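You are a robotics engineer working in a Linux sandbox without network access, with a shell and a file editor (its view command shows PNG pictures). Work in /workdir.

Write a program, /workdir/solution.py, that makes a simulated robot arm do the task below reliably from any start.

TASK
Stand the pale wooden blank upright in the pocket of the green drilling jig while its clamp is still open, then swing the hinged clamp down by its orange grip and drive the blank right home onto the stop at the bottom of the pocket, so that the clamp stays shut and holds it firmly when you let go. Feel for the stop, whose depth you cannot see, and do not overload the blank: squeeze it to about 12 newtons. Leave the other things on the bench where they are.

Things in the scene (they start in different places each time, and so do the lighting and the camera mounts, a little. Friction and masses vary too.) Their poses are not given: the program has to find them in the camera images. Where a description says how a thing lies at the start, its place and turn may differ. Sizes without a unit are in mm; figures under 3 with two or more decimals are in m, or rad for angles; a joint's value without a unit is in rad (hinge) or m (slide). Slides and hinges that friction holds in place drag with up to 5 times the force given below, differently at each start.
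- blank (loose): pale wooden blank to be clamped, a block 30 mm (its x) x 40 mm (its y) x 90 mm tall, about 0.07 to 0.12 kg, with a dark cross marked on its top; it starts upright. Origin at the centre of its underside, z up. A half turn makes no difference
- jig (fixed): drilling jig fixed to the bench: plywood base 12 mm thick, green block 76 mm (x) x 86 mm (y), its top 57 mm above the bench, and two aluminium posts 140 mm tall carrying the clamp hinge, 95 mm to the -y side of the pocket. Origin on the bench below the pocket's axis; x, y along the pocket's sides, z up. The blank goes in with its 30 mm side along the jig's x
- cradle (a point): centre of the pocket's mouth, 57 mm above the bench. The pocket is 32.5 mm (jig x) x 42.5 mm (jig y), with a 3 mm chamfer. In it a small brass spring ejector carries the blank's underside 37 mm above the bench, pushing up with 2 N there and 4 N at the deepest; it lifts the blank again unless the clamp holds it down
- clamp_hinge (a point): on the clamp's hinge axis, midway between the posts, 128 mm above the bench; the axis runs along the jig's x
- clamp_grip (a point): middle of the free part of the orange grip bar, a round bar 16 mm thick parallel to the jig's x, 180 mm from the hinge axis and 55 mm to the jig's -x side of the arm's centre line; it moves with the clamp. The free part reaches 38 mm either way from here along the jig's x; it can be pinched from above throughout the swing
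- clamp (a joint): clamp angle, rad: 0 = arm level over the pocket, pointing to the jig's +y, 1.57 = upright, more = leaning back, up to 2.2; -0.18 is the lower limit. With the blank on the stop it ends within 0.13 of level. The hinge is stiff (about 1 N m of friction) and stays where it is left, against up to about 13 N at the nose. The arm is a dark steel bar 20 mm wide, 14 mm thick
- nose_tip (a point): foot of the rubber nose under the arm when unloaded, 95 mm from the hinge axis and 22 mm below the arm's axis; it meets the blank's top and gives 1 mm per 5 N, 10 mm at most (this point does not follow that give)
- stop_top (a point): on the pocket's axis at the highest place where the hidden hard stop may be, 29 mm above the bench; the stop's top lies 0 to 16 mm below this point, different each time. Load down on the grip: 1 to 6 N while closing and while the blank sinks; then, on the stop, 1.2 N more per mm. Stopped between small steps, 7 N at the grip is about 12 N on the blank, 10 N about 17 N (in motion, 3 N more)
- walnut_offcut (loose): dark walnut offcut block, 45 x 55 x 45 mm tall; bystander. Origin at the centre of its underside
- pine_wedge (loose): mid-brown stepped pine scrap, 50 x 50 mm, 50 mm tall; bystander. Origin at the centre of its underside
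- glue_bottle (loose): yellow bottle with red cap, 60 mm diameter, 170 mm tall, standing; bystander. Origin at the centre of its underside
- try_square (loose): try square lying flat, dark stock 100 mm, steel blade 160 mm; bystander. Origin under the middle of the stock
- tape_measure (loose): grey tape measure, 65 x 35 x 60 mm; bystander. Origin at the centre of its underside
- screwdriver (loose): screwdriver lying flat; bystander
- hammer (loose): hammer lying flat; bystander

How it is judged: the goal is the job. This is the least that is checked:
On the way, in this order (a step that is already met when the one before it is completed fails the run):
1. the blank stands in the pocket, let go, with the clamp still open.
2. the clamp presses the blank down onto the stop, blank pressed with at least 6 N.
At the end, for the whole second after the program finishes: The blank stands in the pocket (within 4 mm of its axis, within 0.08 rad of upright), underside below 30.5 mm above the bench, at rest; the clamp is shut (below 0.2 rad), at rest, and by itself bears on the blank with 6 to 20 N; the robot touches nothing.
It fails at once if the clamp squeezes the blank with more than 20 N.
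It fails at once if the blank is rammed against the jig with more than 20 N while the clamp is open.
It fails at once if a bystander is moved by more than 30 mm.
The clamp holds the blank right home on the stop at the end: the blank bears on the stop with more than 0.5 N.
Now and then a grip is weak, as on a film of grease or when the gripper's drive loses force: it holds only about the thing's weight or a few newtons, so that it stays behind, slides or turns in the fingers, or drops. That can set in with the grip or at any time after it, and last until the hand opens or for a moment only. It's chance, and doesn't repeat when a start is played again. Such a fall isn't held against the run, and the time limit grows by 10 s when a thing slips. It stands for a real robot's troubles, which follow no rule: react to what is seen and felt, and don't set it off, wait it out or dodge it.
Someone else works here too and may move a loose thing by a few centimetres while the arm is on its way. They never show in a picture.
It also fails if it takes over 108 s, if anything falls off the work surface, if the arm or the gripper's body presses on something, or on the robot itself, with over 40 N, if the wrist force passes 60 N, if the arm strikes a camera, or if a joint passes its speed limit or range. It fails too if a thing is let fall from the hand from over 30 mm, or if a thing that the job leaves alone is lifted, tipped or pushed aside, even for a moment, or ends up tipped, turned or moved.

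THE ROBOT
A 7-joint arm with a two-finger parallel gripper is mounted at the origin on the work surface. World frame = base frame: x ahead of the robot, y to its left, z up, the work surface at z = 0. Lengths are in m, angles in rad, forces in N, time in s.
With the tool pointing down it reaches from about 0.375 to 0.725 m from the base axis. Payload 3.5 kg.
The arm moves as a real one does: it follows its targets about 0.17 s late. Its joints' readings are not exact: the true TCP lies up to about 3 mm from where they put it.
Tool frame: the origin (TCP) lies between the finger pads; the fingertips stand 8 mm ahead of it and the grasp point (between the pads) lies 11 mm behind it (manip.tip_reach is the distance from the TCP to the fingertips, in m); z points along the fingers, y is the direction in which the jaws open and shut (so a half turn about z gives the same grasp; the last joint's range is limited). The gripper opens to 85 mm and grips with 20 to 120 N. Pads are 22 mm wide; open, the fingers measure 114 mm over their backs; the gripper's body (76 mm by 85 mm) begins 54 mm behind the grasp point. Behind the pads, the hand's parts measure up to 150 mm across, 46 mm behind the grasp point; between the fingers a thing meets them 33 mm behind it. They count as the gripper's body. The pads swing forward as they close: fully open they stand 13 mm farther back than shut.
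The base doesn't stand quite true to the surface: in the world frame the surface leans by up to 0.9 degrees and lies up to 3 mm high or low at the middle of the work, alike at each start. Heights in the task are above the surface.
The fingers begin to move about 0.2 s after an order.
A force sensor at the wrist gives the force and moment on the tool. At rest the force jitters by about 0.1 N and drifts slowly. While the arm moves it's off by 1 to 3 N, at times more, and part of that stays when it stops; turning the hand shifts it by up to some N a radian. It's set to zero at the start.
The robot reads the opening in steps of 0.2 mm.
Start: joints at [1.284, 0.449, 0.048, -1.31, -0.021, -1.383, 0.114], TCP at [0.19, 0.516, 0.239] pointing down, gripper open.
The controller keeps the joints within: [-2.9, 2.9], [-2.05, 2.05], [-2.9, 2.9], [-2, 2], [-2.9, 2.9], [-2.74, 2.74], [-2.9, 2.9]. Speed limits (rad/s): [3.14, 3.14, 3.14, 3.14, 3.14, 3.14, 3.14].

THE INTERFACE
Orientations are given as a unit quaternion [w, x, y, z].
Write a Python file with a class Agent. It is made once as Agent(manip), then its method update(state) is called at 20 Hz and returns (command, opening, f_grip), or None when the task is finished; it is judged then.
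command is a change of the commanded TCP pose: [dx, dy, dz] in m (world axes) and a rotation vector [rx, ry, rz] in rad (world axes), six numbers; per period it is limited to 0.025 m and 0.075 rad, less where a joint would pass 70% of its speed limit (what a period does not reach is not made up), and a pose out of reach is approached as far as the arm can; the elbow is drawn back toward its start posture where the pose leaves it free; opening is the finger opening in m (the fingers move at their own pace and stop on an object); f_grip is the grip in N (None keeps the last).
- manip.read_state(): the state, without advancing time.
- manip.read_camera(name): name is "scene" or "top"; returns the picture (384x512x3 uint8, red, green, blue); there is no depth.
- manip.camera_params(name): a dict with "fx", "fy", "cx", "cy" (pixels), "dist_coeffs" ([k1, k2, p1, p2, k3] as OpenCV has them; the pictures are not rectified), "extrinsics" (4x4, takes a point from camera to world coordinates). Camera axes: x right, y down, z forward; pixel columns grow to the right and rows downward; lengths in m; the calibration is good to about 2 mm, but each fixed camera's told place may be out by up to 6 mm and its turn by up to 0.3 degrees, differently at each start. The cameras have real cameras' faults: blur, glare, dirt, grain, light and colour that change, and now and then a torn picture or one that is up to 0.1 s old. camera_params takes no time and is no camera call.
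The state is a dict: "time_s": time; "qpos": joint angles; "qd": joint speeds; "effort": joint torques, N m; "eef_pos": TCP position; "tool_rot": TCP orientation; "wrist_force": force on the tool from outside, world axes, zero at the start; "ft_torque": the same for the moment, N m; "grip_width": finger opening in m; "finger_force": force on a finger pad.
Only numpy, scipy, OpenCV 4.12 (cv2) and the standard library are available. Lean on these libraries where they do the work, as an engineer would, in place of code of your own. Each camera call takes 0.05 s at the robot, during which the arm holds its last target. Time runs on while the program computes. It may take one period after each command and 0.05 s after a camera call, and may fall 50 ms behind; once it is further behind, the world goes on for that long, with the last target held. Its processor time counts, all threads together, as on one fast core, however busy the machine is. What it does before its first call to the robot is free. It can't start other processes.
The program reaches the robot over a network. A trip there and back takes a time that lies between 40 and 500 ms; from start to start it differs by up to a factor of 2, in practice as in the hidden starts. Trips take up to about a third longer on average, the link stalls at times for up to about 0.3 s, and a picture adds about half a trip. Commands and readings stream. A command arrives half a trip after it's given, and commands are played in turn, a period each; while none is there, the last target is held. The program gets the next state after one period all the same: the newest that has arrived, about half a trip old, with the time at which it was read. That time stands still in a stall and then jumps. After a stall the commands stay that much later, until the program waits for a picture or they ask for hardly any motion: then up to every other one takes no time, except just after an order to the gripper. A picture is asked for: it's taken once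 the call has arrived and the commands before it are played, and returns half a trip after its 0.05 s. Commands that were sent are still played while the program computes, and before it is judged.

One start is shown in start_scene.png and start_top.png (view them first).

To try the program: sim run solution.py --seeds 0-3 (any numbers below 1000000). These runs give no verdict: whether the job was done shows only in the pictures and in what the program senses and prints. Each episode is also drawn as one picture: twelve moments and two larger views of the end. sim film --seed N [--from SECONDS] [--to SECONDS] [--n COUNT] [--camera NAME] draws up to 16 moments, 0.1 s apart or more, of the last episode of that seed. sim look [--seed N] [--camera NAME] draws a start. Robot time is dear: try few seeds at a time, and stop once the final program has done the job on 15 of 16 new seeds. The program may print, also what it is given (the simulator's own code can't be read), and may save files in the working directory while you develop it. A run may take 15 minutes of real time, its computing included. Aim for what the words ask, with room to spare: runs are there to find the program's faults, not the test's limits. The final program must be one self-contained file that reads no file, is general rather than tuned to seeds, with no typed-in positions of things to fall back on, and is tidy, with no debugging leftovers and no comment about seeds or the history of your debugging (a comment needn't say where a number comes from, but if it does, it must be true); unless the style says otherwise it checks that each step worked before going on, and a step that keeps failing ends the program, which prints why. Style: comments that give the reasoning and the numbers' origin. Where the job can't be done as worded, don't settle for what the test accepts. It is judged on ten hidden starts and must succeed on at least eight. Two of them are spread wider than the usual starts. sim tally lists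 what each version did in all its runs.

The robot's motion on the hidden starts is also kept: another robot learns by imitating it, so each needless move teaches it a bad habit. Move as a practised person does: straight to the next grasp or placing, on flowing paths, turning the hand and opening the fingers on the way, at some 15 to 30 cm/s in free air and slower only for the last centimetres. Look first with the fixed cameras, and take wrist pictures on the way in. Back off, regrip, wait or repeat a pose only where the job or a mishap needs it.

View /workdir/start_scene.png

View /workdir/start_top.png

```bash
cd /workdir; ls -la; sim --help; sim run --help; sim look --help; sim film --help; nproc; python3 -c "import cv2,scipy;print(cv2.__version__,scipy.__version__)"
```

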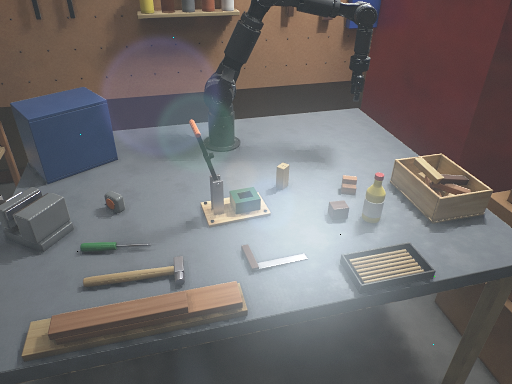

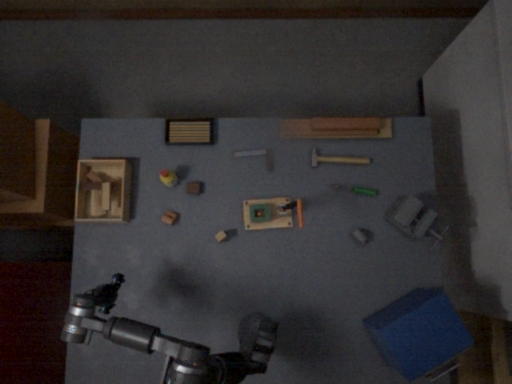

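```text
total 492
drwxr-xr-x  3 agent agent   4096 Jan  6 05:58 .
drwxr-xr-x 23 root  root    4096 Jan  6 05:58 ..
drwxr-xr-x  2 agent agent   4096 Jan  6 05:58 pics
-rw-r--r--  1 agent agent 252275 Jan  1  1970 start_scene.png
-rw-r--r--  1 agent agent 233895 Jan  1  1970 start_top.png
usage: sim [-h] {run,look,film,tally} ...

positional arguments:
  {run,look,film,tally}

options:
  -h, --help            show this help message and exit
usage: sim run [-h] [--seeds SEEDS] [--film] program

positional arguments:
  program

options:
  -h, --help     show this help message and exit
  --seeds SEEDS
  --film
usage: sim look [-h] [--seed SEED] [--camera CAMERA]

options:
  -h, --help       show this help message and exit
  --seed SEED
  --camera CAMERA
usage: sim film [-h] [--seed SEED] [--from START] [--to STOP] [--n N]
                [--camera CAMERA]

options:
  -h, --help       show this help message and exit
  --seed SEED
  --from START
  --to STOP
  --n N
  --camera CAMERA
4
4.12.0 1.16.1
```

```bash
cd /workdir; ls pics; for s in 0 1; do sim look --seed $s; done; sim look --seed 0 --camera top; ls pics; sim tally
python3 -c "
import cv2
a=cv2.imread('start_scene.png')[100:260,170:370];b=cv2.imread('start_top.png')[150:270,170:320]
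import numpy as np
cv2.imwrite('/tmp/z.png',np.vstack([cv2.resize(a,(1000,800),interpolation=cv2.INTER_CUBIC),cv2.convertScaleAbs(cv2.resize(b,(1000,800),interpolation=cv2.INTER_CUBIC),alpha=1.8)]))"
```

View /tmp/z.png

```text
picture: /workdir/pics/look_1.png
picture: /workdir/pics/look_2.png
picture: /workdir/pics/look_3.png
look_1.png
look_2.png
look_3.png
no runs yet
```

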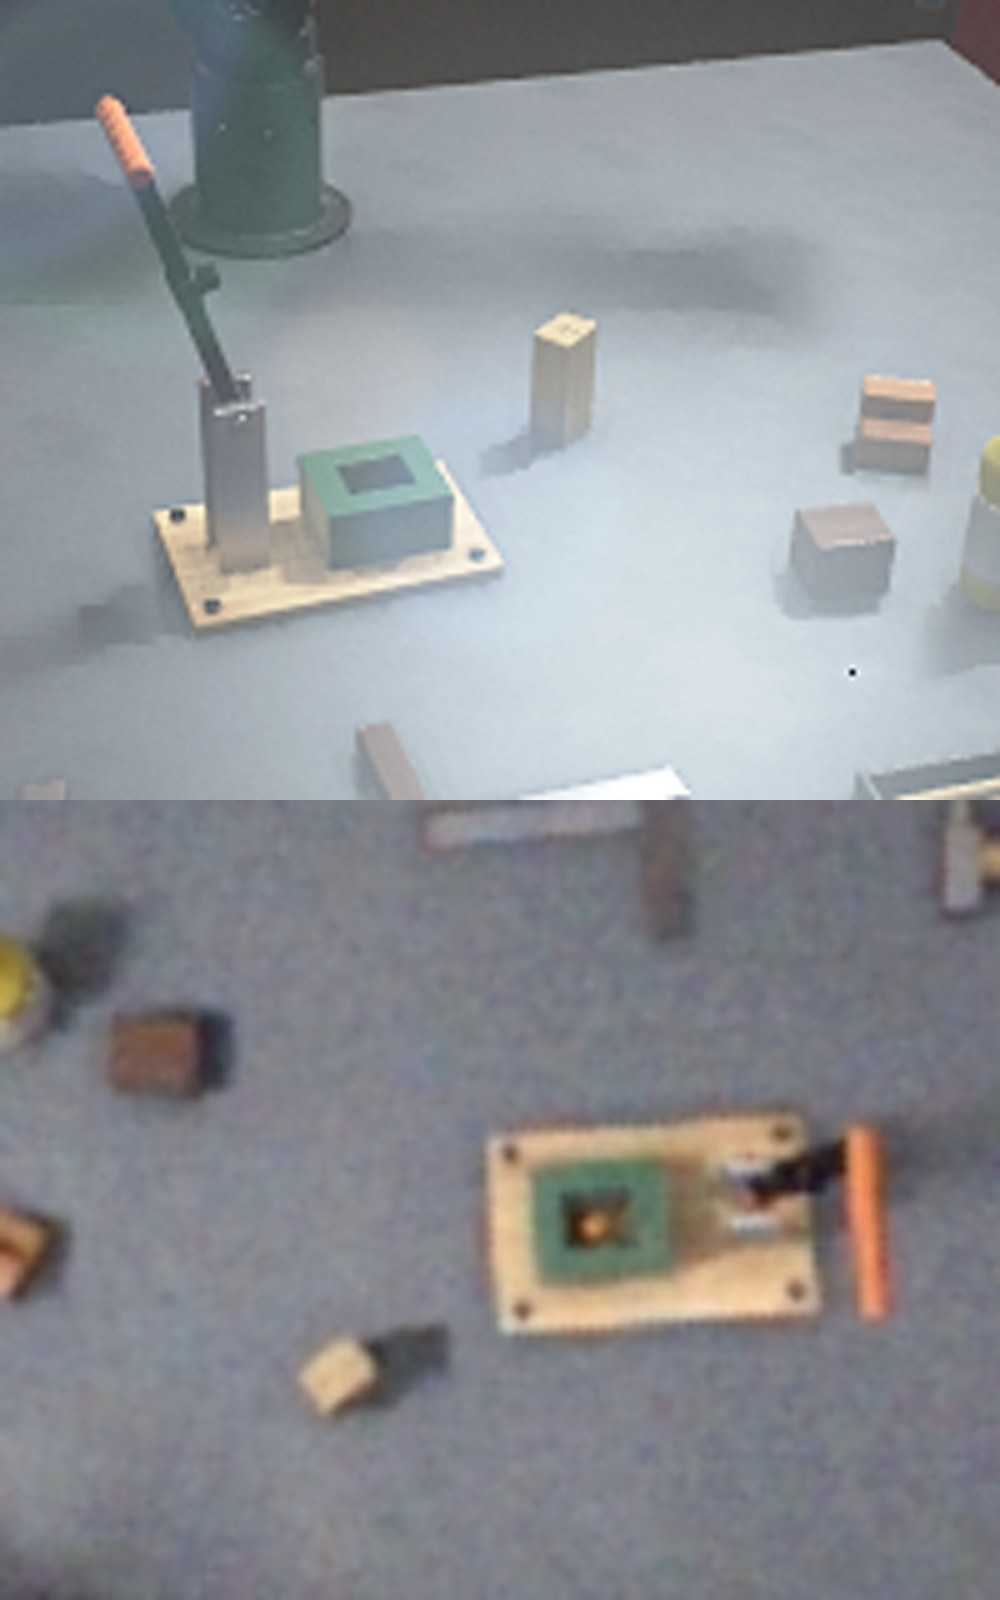

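```bash
cd /workdir; mkdir -p data; cat > cap.py <<'E'
import numpy as np, pickle, time, os
class Agent:
    def __init__(s,m):
        s.m=m; s.n=0; s.d={'im':{'scene':[],'top':[]}}
        print([a for a in dir(m) if not a.startswith('_')], m.tip_reach)
    def update(s,st):
        m=s.m
        if s.n==0:
            s.d['st']=st
            s.d['cam']={c:m.camera_params(c) for c in('scene','top')}
            ts=[st['time_s']]
            for i in range(2):
                for c in('scene','top'):
                    s.d['im'][c].append(m.read_camera(c)); ts.append(m.read_state()['time_s'])
            k=len(os.listdir('/workdir/data'))
            pickle.dump(s.d,open('/workdir/data/c%02d_%d.pk'%(k,os.getpid()),'wb'))
            print(k,np.round(ts,2)); 
            if k==0: print(st,s.d['cam'])
        return None
E
time sim run cap.py --seeds 0-11; ls data pics
```

```text
seed 0: ran (2.6 s)
  peaks (forces smoothed over 0.04 s; joint_speed as a share of its limit): {'wrist_N': 0.01, 'joint_speed': 0.0}
  printed:
    ['MotionError', 'camera_params', 'read_camera', 'read_state', 'tip_reach'] 0.008
    1 [0.   0.22 0.57 0.88 1.2 ]
seed 1: ran (2.48 s)
  peaks (forces smoothed over 0.04 s; joint_speed as a share of its limit): {'wrist_N': 0.01, 'joint_speed': 0.0}
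  printed:
    ['MotionError', 'camera_params', 'read_camera', 'read_state', 'tip_reach'] 0.008
    0 [0.   0.22 0.49 0.78 1.07]
    {'time_s': 0.0, 'qpos': array([ 1.28240521,  0.44895012,  0.05048885, -1.3123988 , -0.01759906,
           -1.38322219,  0.11440945]), 'qd': array([-0.00065645, -0.00044108,  0.00123816,  0.00049306,  0.00016208,
            0.00058077,  0.00027018]), 'effort': array([  0.2291253 , -40.54281548,  -2.16230042,  14.05926189,
            -1.19019566,  -0.79628906,   0.04573868]), 'eef_pos': array([0.18863245, 0.51566536, 0.23803994]), 'tool_rot': array([-0.00092792,  0.82055788,  0.57155747, -0.0024426 ]), 'wrist_force': array([0., 0., 0.]), 'ft_torque': array([ 0.00288144, -0.00659261,  0.00195049]), 'finger_force': 0.0, 'grip_width': 0.08535999999999999} {'scene': {'fx': 391.672, 'fy': 391.672, 'cx': 253.02800000000002, 'cy': 173.652, 'dist_coeffs': array([0., 0., 0., 0., 0.]), 'extrinsics': array([[ 0.27810027,  0.51381928, -0.81157254,  1.52650913],
           [ 0.96035754, -0.13172925,  0.24568434, -0.27975276],
           [ 0.01932951, -0.84772469, -0.53008416,  0.79416654],
           [ 0.        ,  0.        ,  0.        ,  1.        ]])}, 'top': {'fx': 429.77600000000007, 'fy': 429.77600000000007, 'cx': 255.5, 'cy': 191.5, 'dist_coeffs': array([0., 0., 0., 0., 0.]), 'extrinsics': array([[-0.01971768, -0.9790731 ,  0.2025514 ,  0.2374784 ],
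           [-0.99969686,  0.02229437,  0.0104473 , -0.01790571],
           [-0.01474442, -0.20228401, -0.9792159 ,  1.88312164],
           [ 0.        ,  0.        ,  0.        ,  1.        ]])}}
seed 2: ran (2.41 s)
  peaks (forces smoothed over 0.04 s; joint_speed as a share of its limit): {'wrist_N': 0.01, 'joint_speed': 0.0}
  printed:
    ['MotionError', 'camera_params', 'read_camera', 'read_state', 'tip_reach'] 0.008
    2 [0.   0.25 0.5  0.76 1.04]
seed 3: ran (2.63 s)
  peaks (forces smoothed over 0.04 s; joint_speed as a share of its limit): {'wrist_N': 0.01, 'joint_speed': 0.0}
  printed:
    ['MotionError', 'camera_params', 'read_camera', 'read_state', 'tip_reach'] 0.008
    3 [0.   0.24 0.55 0.84 1.23]
seed 4: ran (2.51 s)
  peaks (forces smoothed over 0.04 s; joint_speed as a share of its limit): {'wrist_N': 0.01, 'joint_speed': 0.0}
  printed:
    ['MotionError', 'camera_params', 'read_camera', 'read_state', 'tip_reach'] 0.008
    4 [0.   0.22 0.57 0.84 1.14]
seed 5: ran (2.73 s)
  peaks (forces smoothed over 0.04 s; joint_speed as a share of its limit): {'wrist_N': 0.01, 'joint_speed': 0.0}
  printed:
    ['MotionError', 'camera_params', 'read_camera', 'read_state', 'tip_reach'] 0.008
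    6 [0.   0.41 0.72 1.02 1.33]
seed 6: ran (2.22 s)
  peaks (forces smoothed over 0.04 s; joint_speed as a share of its limit): {'wrist_N': 0.01, 'joint_speed': 0.0}
  printed:
    ['MotionError', 'camera_params', 'read_camera', 'read_state', 'tip_reach'] 0.008
    5 [0.   0.17 0.41 0.63 0.86]
seed 7: ran (2.43 s)
  peaks (forces smoothed over 0.04 s; joint_speed as a share of its limit): {'wrist_N': 0.01, 'joint_speed': 0.0}
  printed:
    ['MotionError', 'camera_params', 'read_camera', 'read_state', 'tip_reach'] 0.008
    7 [0.   0.25 0.5  0.78 1.02]
seed 8: ran (2.18 s)
  peaks (forces smoothed over 0.04 s; joint_speed as a share of its limit): {'wrist_N': 0.01, 'joint_speed': 0.0}
  printed:
    ['MotionError', 'camera_params', 'read_camera', 'read_state', 'tip_reach'] 0.008
    8 [0.   0.18 0.42 0.62 0.83]
seed 9: ran (2.27 s)
  peaks (forces smoothed over 0.04 s; joint_speed as a share of its limit): {'wrist_N': 0.01, 'joint_speed': 0.0}
  printed:
    ['MotionError', 'camera_params', 'read_camera', 'read_state', 'tip_reach'] 0.008
    9 [0.   0.19 0.43 0.65 0.91]
seed 10: ran (2.28 s)
  peaks (forces smoothed over 0.04 s; joint_speed as a share of its limit): {'wrist_N': 0.01, 'joint_speed': 0.0}
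  printed:
    ['MotionError', 'camera_params', 'read_camera', 'read_state', 'tip_reach'] 0.008
    10 [0.   0.18 0.42 0.67 0.91]
seed 11: ran (2.42 s)
  peaks (forces smoothed over 0.04 s; joint_speed as a share of its limit): {'wrist_N': 0.01, 'joint_speed': 0.0}
  printed:
    ['MotionError', 'camera_params', 'read_camera', 'read_state', 'tip_reach'] 0.008
    11 [0.   0.19 0.53 0.78 1.05]
12 run
data:
c00_1057.pk
c01_1059.pk
c02_1061.pk
c03_1064.pk
c04_1907.pk
c05_1913.pk
c06_1910.pk
c07_1916.pk
c08_2756.pk
c09_2759.pk
c10_2762.pk
c11_2765.pk

pics:
look_1.png
look_2.png
look_3.png

real	0m50.190s
user	0m0.046s
sys	0m0.015s
```

```bash
cd /workdir; cd data; mv c00_* s1.pk; mv c01_* s0.pk; mv c05_* s6.pk; mv c06_* s5.pk; for i in 2 3 4 7 8 9; do mv c0${i}_* s$i.pk; done; mv c10_* s10.pk; mv c11_* s11.pk; cd ..
python3 -c "
import pickle,cv2,numpy as np
np.set_printoptions(precision=3,suppress=True)
D=[pickle.load(open('data/s%d.pk'%i,'rb')) for i in range(12)]
for c in('scene','top'):
  ims=[d['im'][c][0][:,:,::-1] for d in D]
  cv2.imwrite('/tmp/%s.png'%c,np.vstack([np.hstack(ims[i:i+3]) for i in range(0,12,3)]))
  for d in D:
    p=d['cam'][c];print(c,p['fx'],p['cx'],p['cy'],p['dist_coeffs'],p['extrinsics'][:3,3],p['extrinsics'][:3,2])
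"
```

View /tmp/scene.png

View /tmp/top.png

```text
scene 391.672 253.02800000000002 173.652 [0. 0. 0. 0. 0.] [ 1.523 -0.259  0.833] [-0.804  0.219 -0.553]
scene 391.672 253.02800000000002 173.652 [0. 0. 0. 0. 0.] [ 1.527 -0.28   0.794] [-0.812  0.246 -0.53 ]
scene 391.672 253.02800000000002 173.652 [0. 0. 0. 0. 0.] [ 1.543 -0.252  0.819] [-0.811  0.202 -0.549]
scene 391.672 253.02800000000002 173.652 [0. 0. 0. 0. 0.] [ 1.542 -0.268  0.82 ] [-0.807  0.214 -0.55 ]
scene 391.672 253.02800000000002 173.652 [0. 0. 0. 0. 0.] [ 1.54  -0.243  0.82 ] [-0.82   0.216 -0.53 ]
scene 391.672 253.02800000000002 173.652 [0. 0. 0. 0. 0.] [ 1.53  -0.271  0.819] [-0.809  0.226 -0.542]
scene 391.672 253.02800000000002 173.652 [0. 0. 0. 0. 0.] [ 1.525 -0.264  0.825] [-0.805  0.23  -0.547]
scene 391.672 253.02800000000002 173.652 [0. 0. 0. 0. 0.] [ 1.518 -0.276  0.793] [-0.813  0.228 -0.535]
scene 391.672 253.02800000000002 173.652 [0. 0. 0. 0. 0.] [ 1.557 -0.259  0.794] [-0.834  0.207 -0.512]
scene 391.672 253.02800000000002 173.652 [0. 0. 0. 0. 0.] [ 1.531 -0.251  0.806] [-0.818  0.226 -0.529]
scene 391.672 253.02800000000002 173.652 [0. 0. 0. 0. 0.] [ 1.527 -0.254  0.817] [-0.798  0.225 -0.559]
scene 391.672 253.02800000000002 173.652 [0. 0. 0. 0. 0.] [ 1.518 -0.242  0.818] [-0.813  0.203 -0.546]
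top 429.77600000000007 255.5 191.5 [0. 0. 0. 0. 0.] [ 0.255 -0.028  1.862] [ 0.197  0.006 -0.98 ]
top 429.77600000000007 255.5 191.5 [0. 0. 0. 0. 0.] [ 0.237 -0.018  1.883] [ 0.203  0.01  -0.979]
top 429.77600000000007 255.5 191.5 [0. 0. 0. 0. 0.] [ 0.249 -0.001  1.889] [ 0.201 -0.008 -0.98 ]
top 429.77600000000007 255.5 191.5 [0. 0. 0. 0. 0.] [ 0.262 -0.018  1.89 ] [ 0.18   0.014 -0.984]
top 429.77600000000007 255.5 191.5 [0. 0. 0. 0. 0.] [ 0.239 -0.031  1.886] [ 0.203  0.018 -0.979]
top 429.77600000000007 255.5 191.5 [0. 0. 0. 0. 0.] [ 0.248 -0.006  1.874] [ 0.195 -0.005 -0.981]
top 429.77600000000007 255.5 191.5 [0. 0. 0. 0. 0.] [ 0.275 -0.032  1.877] [ 0.187  0.006 -0.982]
top 429.77600000000007 255.5 191.5 [0. 0. 0. 0. 0.] [ 0.234 -0.027  1.867] [ 0.207  0.02  -0.978]
top 429.77600000000007 255.5 191.5 [0. 0. 0. 0. 0.] [ 0.269 -0.009  1.879] [ 0.187 -0.009 -0.982]
top 429.77600000000007 255.5 191.5 [0. 0. 0. 0. 0.] [ 0.248 -0.019  1.888] [ 0.203  0.005 -0.979]
top 429.77600000000007 255.5 191.5 [0. 0. 0. 0. 0.] [ 0.274 -0.028  1.894] [ 0.171  0.005 -0.985]
top 429.77600000000007 255.5 191.5 [0. 0. 0. 0. 0.] [ 0.244 -0.026  1.894] [ 0.196  0.017 -0.98 ]
```

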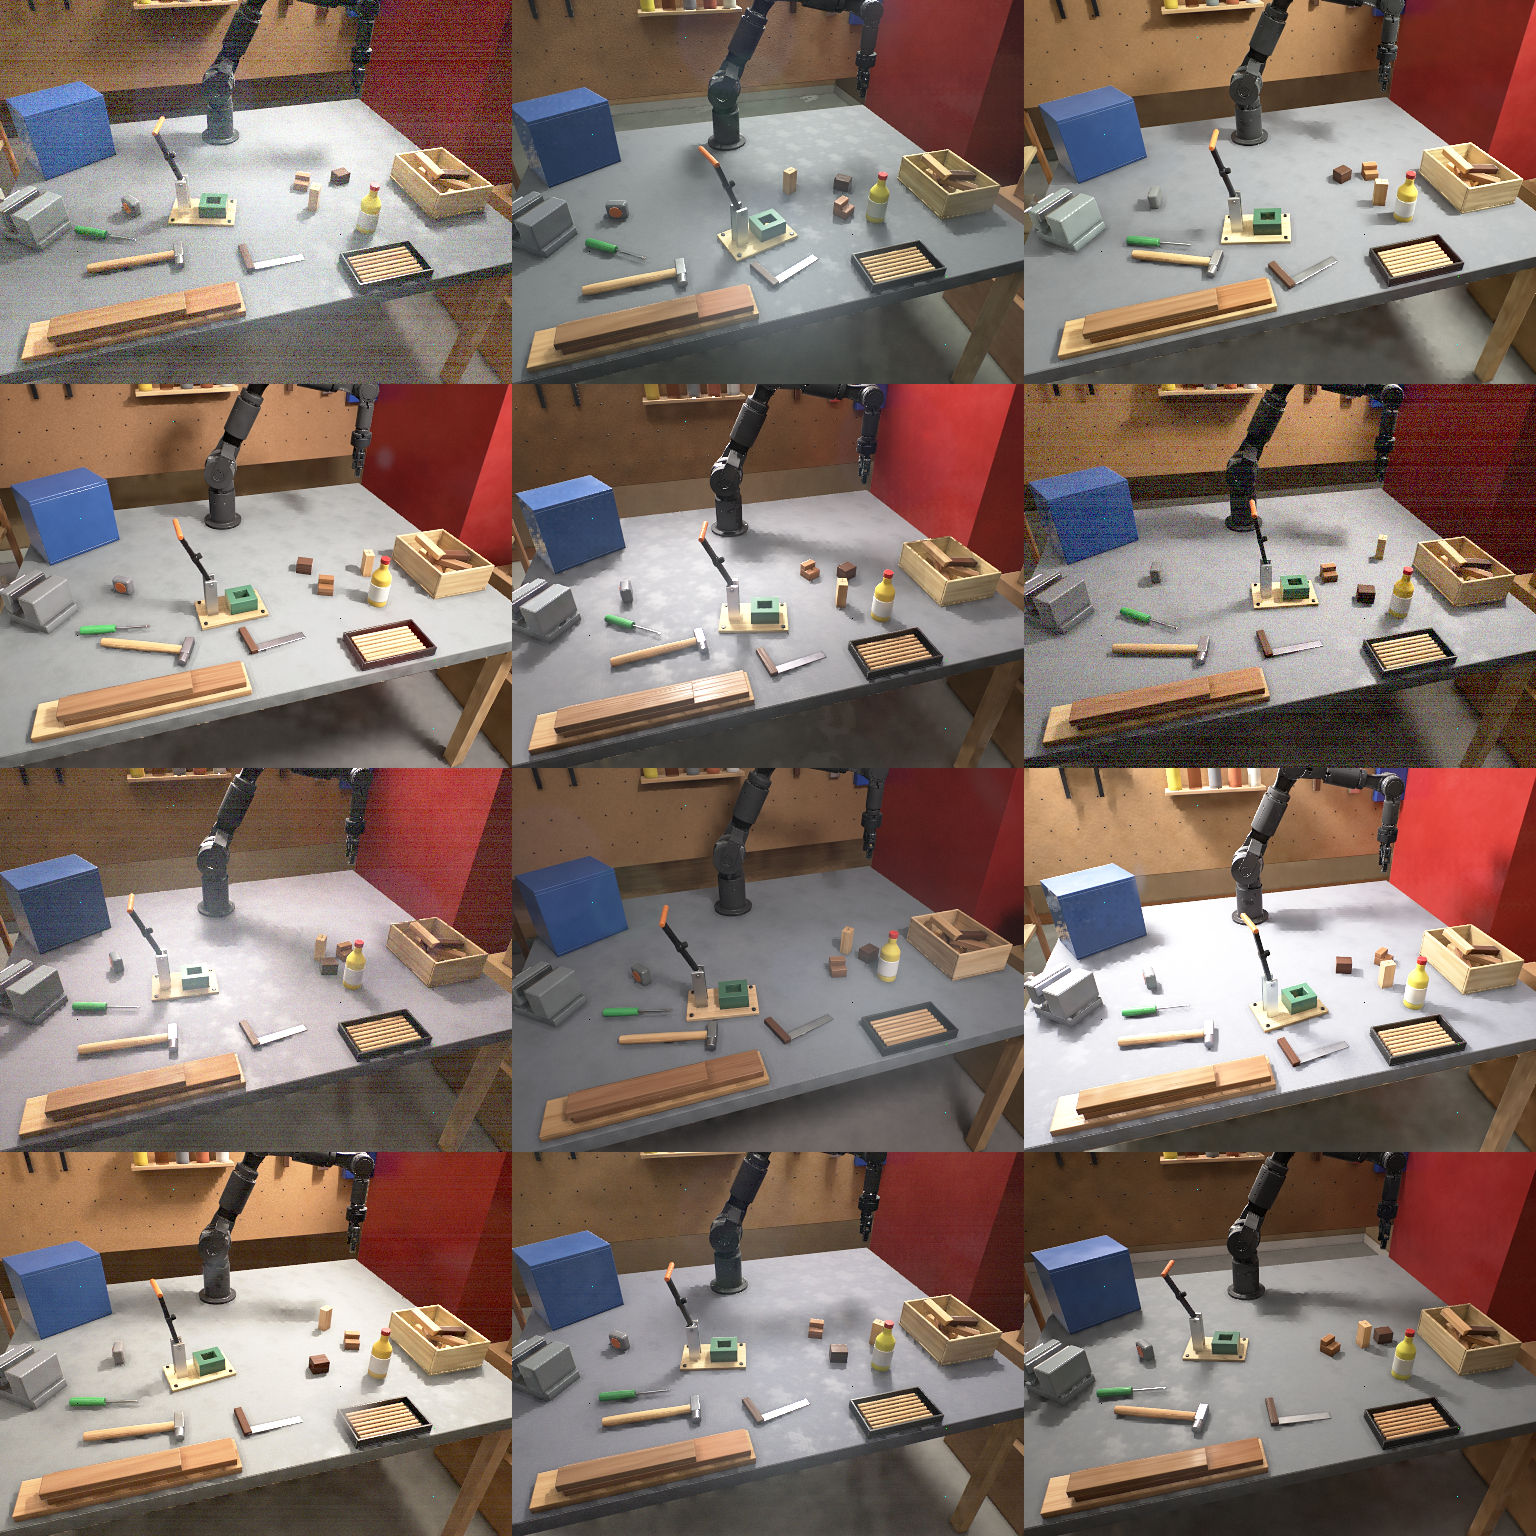

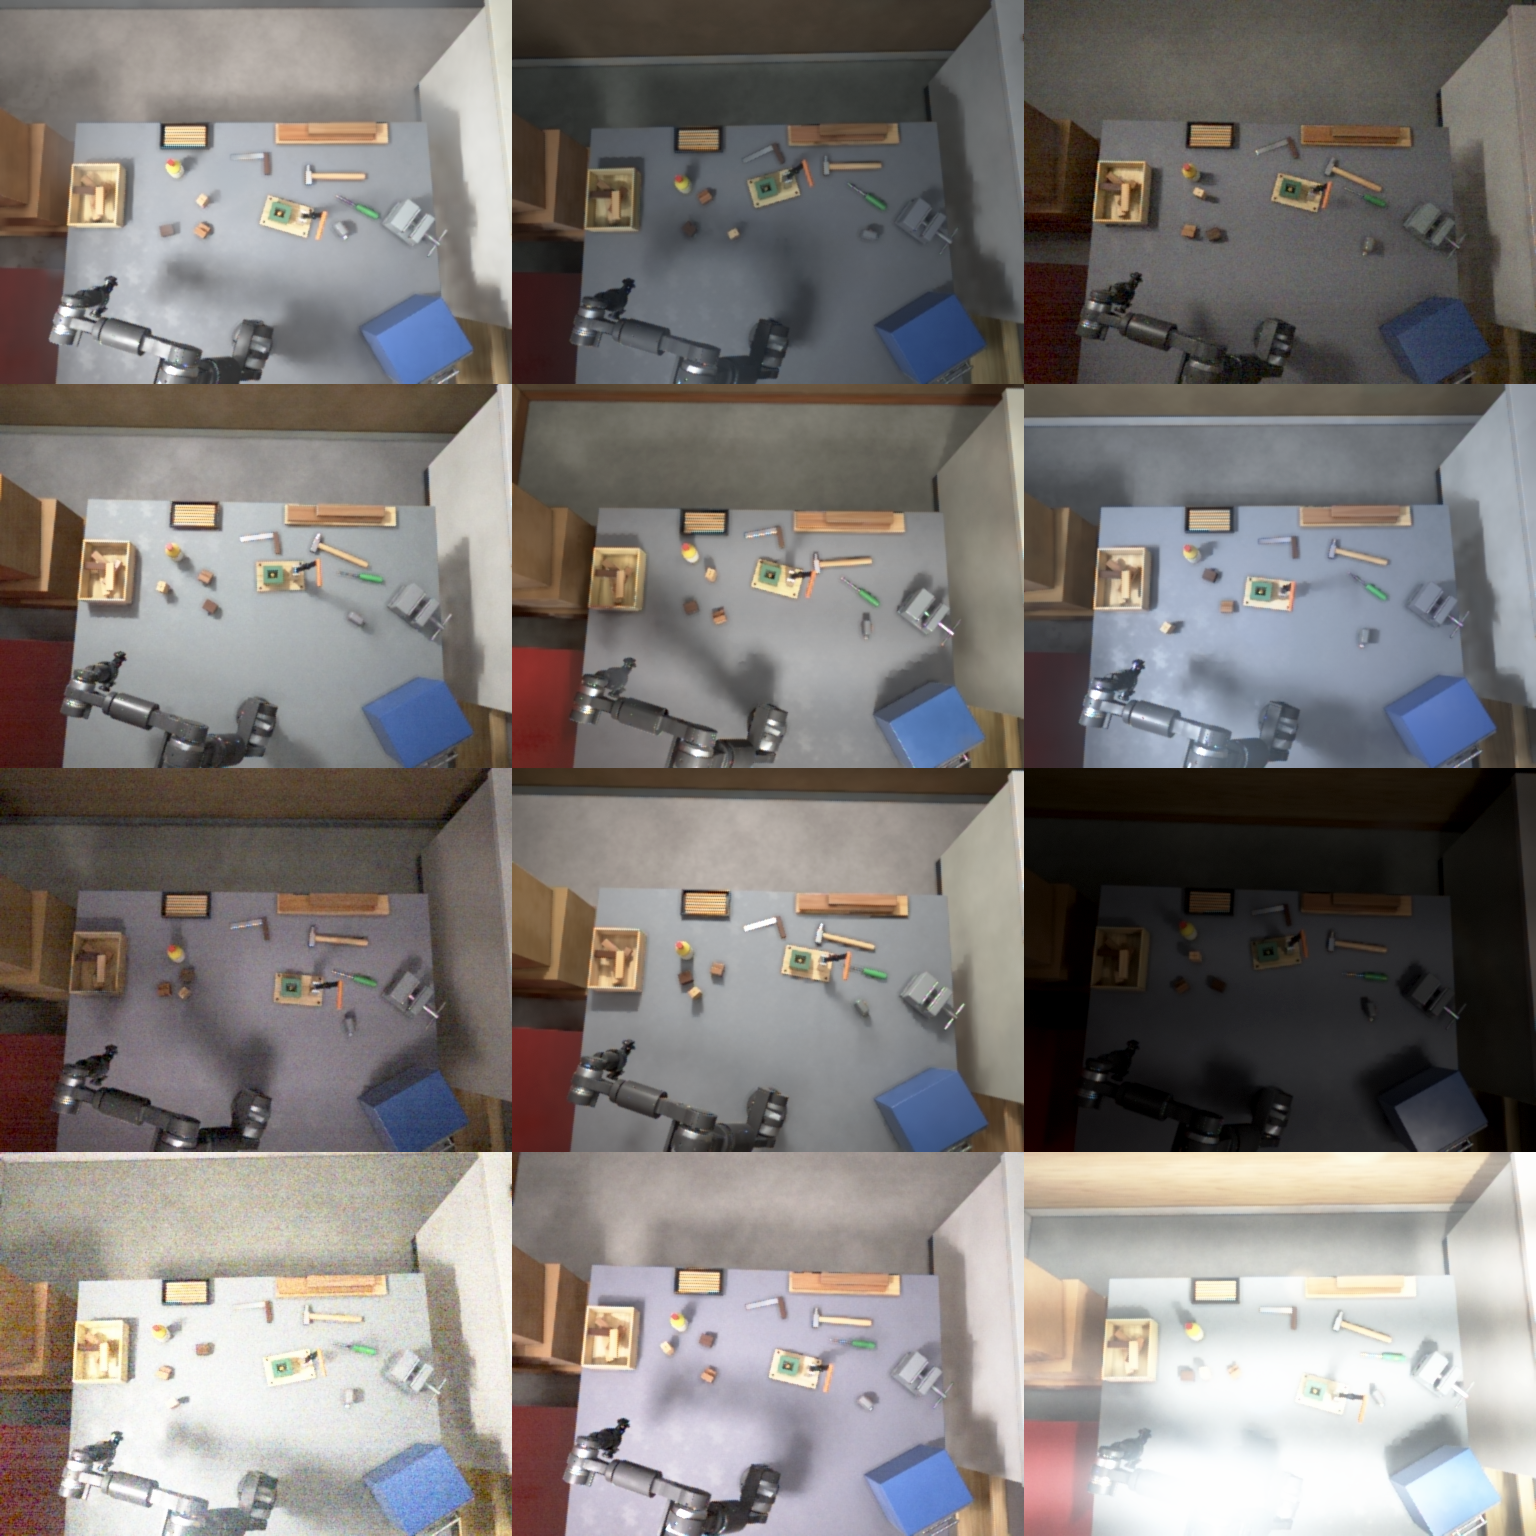

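```bash
cd /workdir; cat > z.py <<'E'
import pickle,cv2,numpy as np
D=[pickle.load(open('data/s%d.pk'%i,'rb')) for i in range(12)]
def up(a,k): return cv2.resize(a[:,:,::-1],None,fx=k,fy=k,interpolation=cv2.INTER_CUBIC)
ims=[up(d['im']['scene'][0][140:240,260:400],4) for d in D]
cv2.imwrite('/tmp/a.png',np.vstack([np.hstack(ims[i:i+3]) for i in range(0,12,3)]))
ims=[up(d['im']['top'][0][150:260,130:350],3) for d in D]
cv2.imwrite('/tmp/b.png',np.vstack([np.hstack(ims[i:i+3]) for i in range(0,12,3)]))
ims=[up(D[i]['im']['scene'][0][115:265,150:290],6) for i in (1,2,3,7)]
cv2.imwrite('/tmp/c.png',np.vstack([np.hstack(ims[i:i+2]) for i in range(0,4,2)]))
for d in D:
  print([ (np.round(d['im'][c][0].mean(),1),np.round(d['im'][c][1].mean(),1),np.round(np.abs(d['im'][c][0].astype(int)-d['im'][c][1]).mean(),1)) for c in('scene','top')])
E
python3 z.py
```

View /tmp/a.png

View /tmp/b.png

View /tmp/c.png

```text
[(np.float64(130.5), np.float64(131.3), np.float64(23.2)), (np.float64(149.0), np.float64(148.2), np.float64(0.9))]
[(np.float64(105.4), np.float64(105.4), np.float64(2.1)), (np.float64(75.4), np.float64(74.5), np.float64(0.9))]
[(np.float64(121.6), np.float64(121.8), np.float64(3.4)), (np.float64(82.0), np.float64(82.1), np.float64(3.8))]
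[(np.float64(130.1), np.float64(130.2), np.float64(1.9)), (np.float64(131.6), np.float64(129.7), np.float64(2.3))]
[(np.float64(111.2), np.float64(111.0), np.float64(3.6)), (np.float64(112.3), np.float64(113.3), np.float64(2.9))]
[(np.float64(105.5), np.float64(106.3), np.float64(17.9)), (np.float64(126.3), np.float64(123.9), np.float64(2.4))]
[(np.float64(124.1), np.float64(124.0), np.float64(9.3)), (np.float64(87.3), np.float64(88.3), np.float64(6.2))]
[(np.float64(92.2), np.float64(92.2), np.float64(1.5)), (np.float64(126.9), np.float64(122.8), np.float64(4.1))]
[(np.float64(147.9), np.float64(147.9), np.float64(0.8)), (np.float64(21.7), np.float64(22.2), np.float64(3.5))]
[(np.float64(128.0), np.float64(127.9), np.float64(4.3)), (np.float64(184.9), np.float64(186.0), np.float64(7.8))]
[(np.float64(107.0), np.float64(106.9), np.float64(2.8)), (np.float64(159.6), np.float64(159.6), np.float64(1.6))]
[(np.float64(90.5), np.float64(90.5), np.float64(1.2)), (np.float64(211.2), np.float64(213.3), np.float64(11.0))]
```

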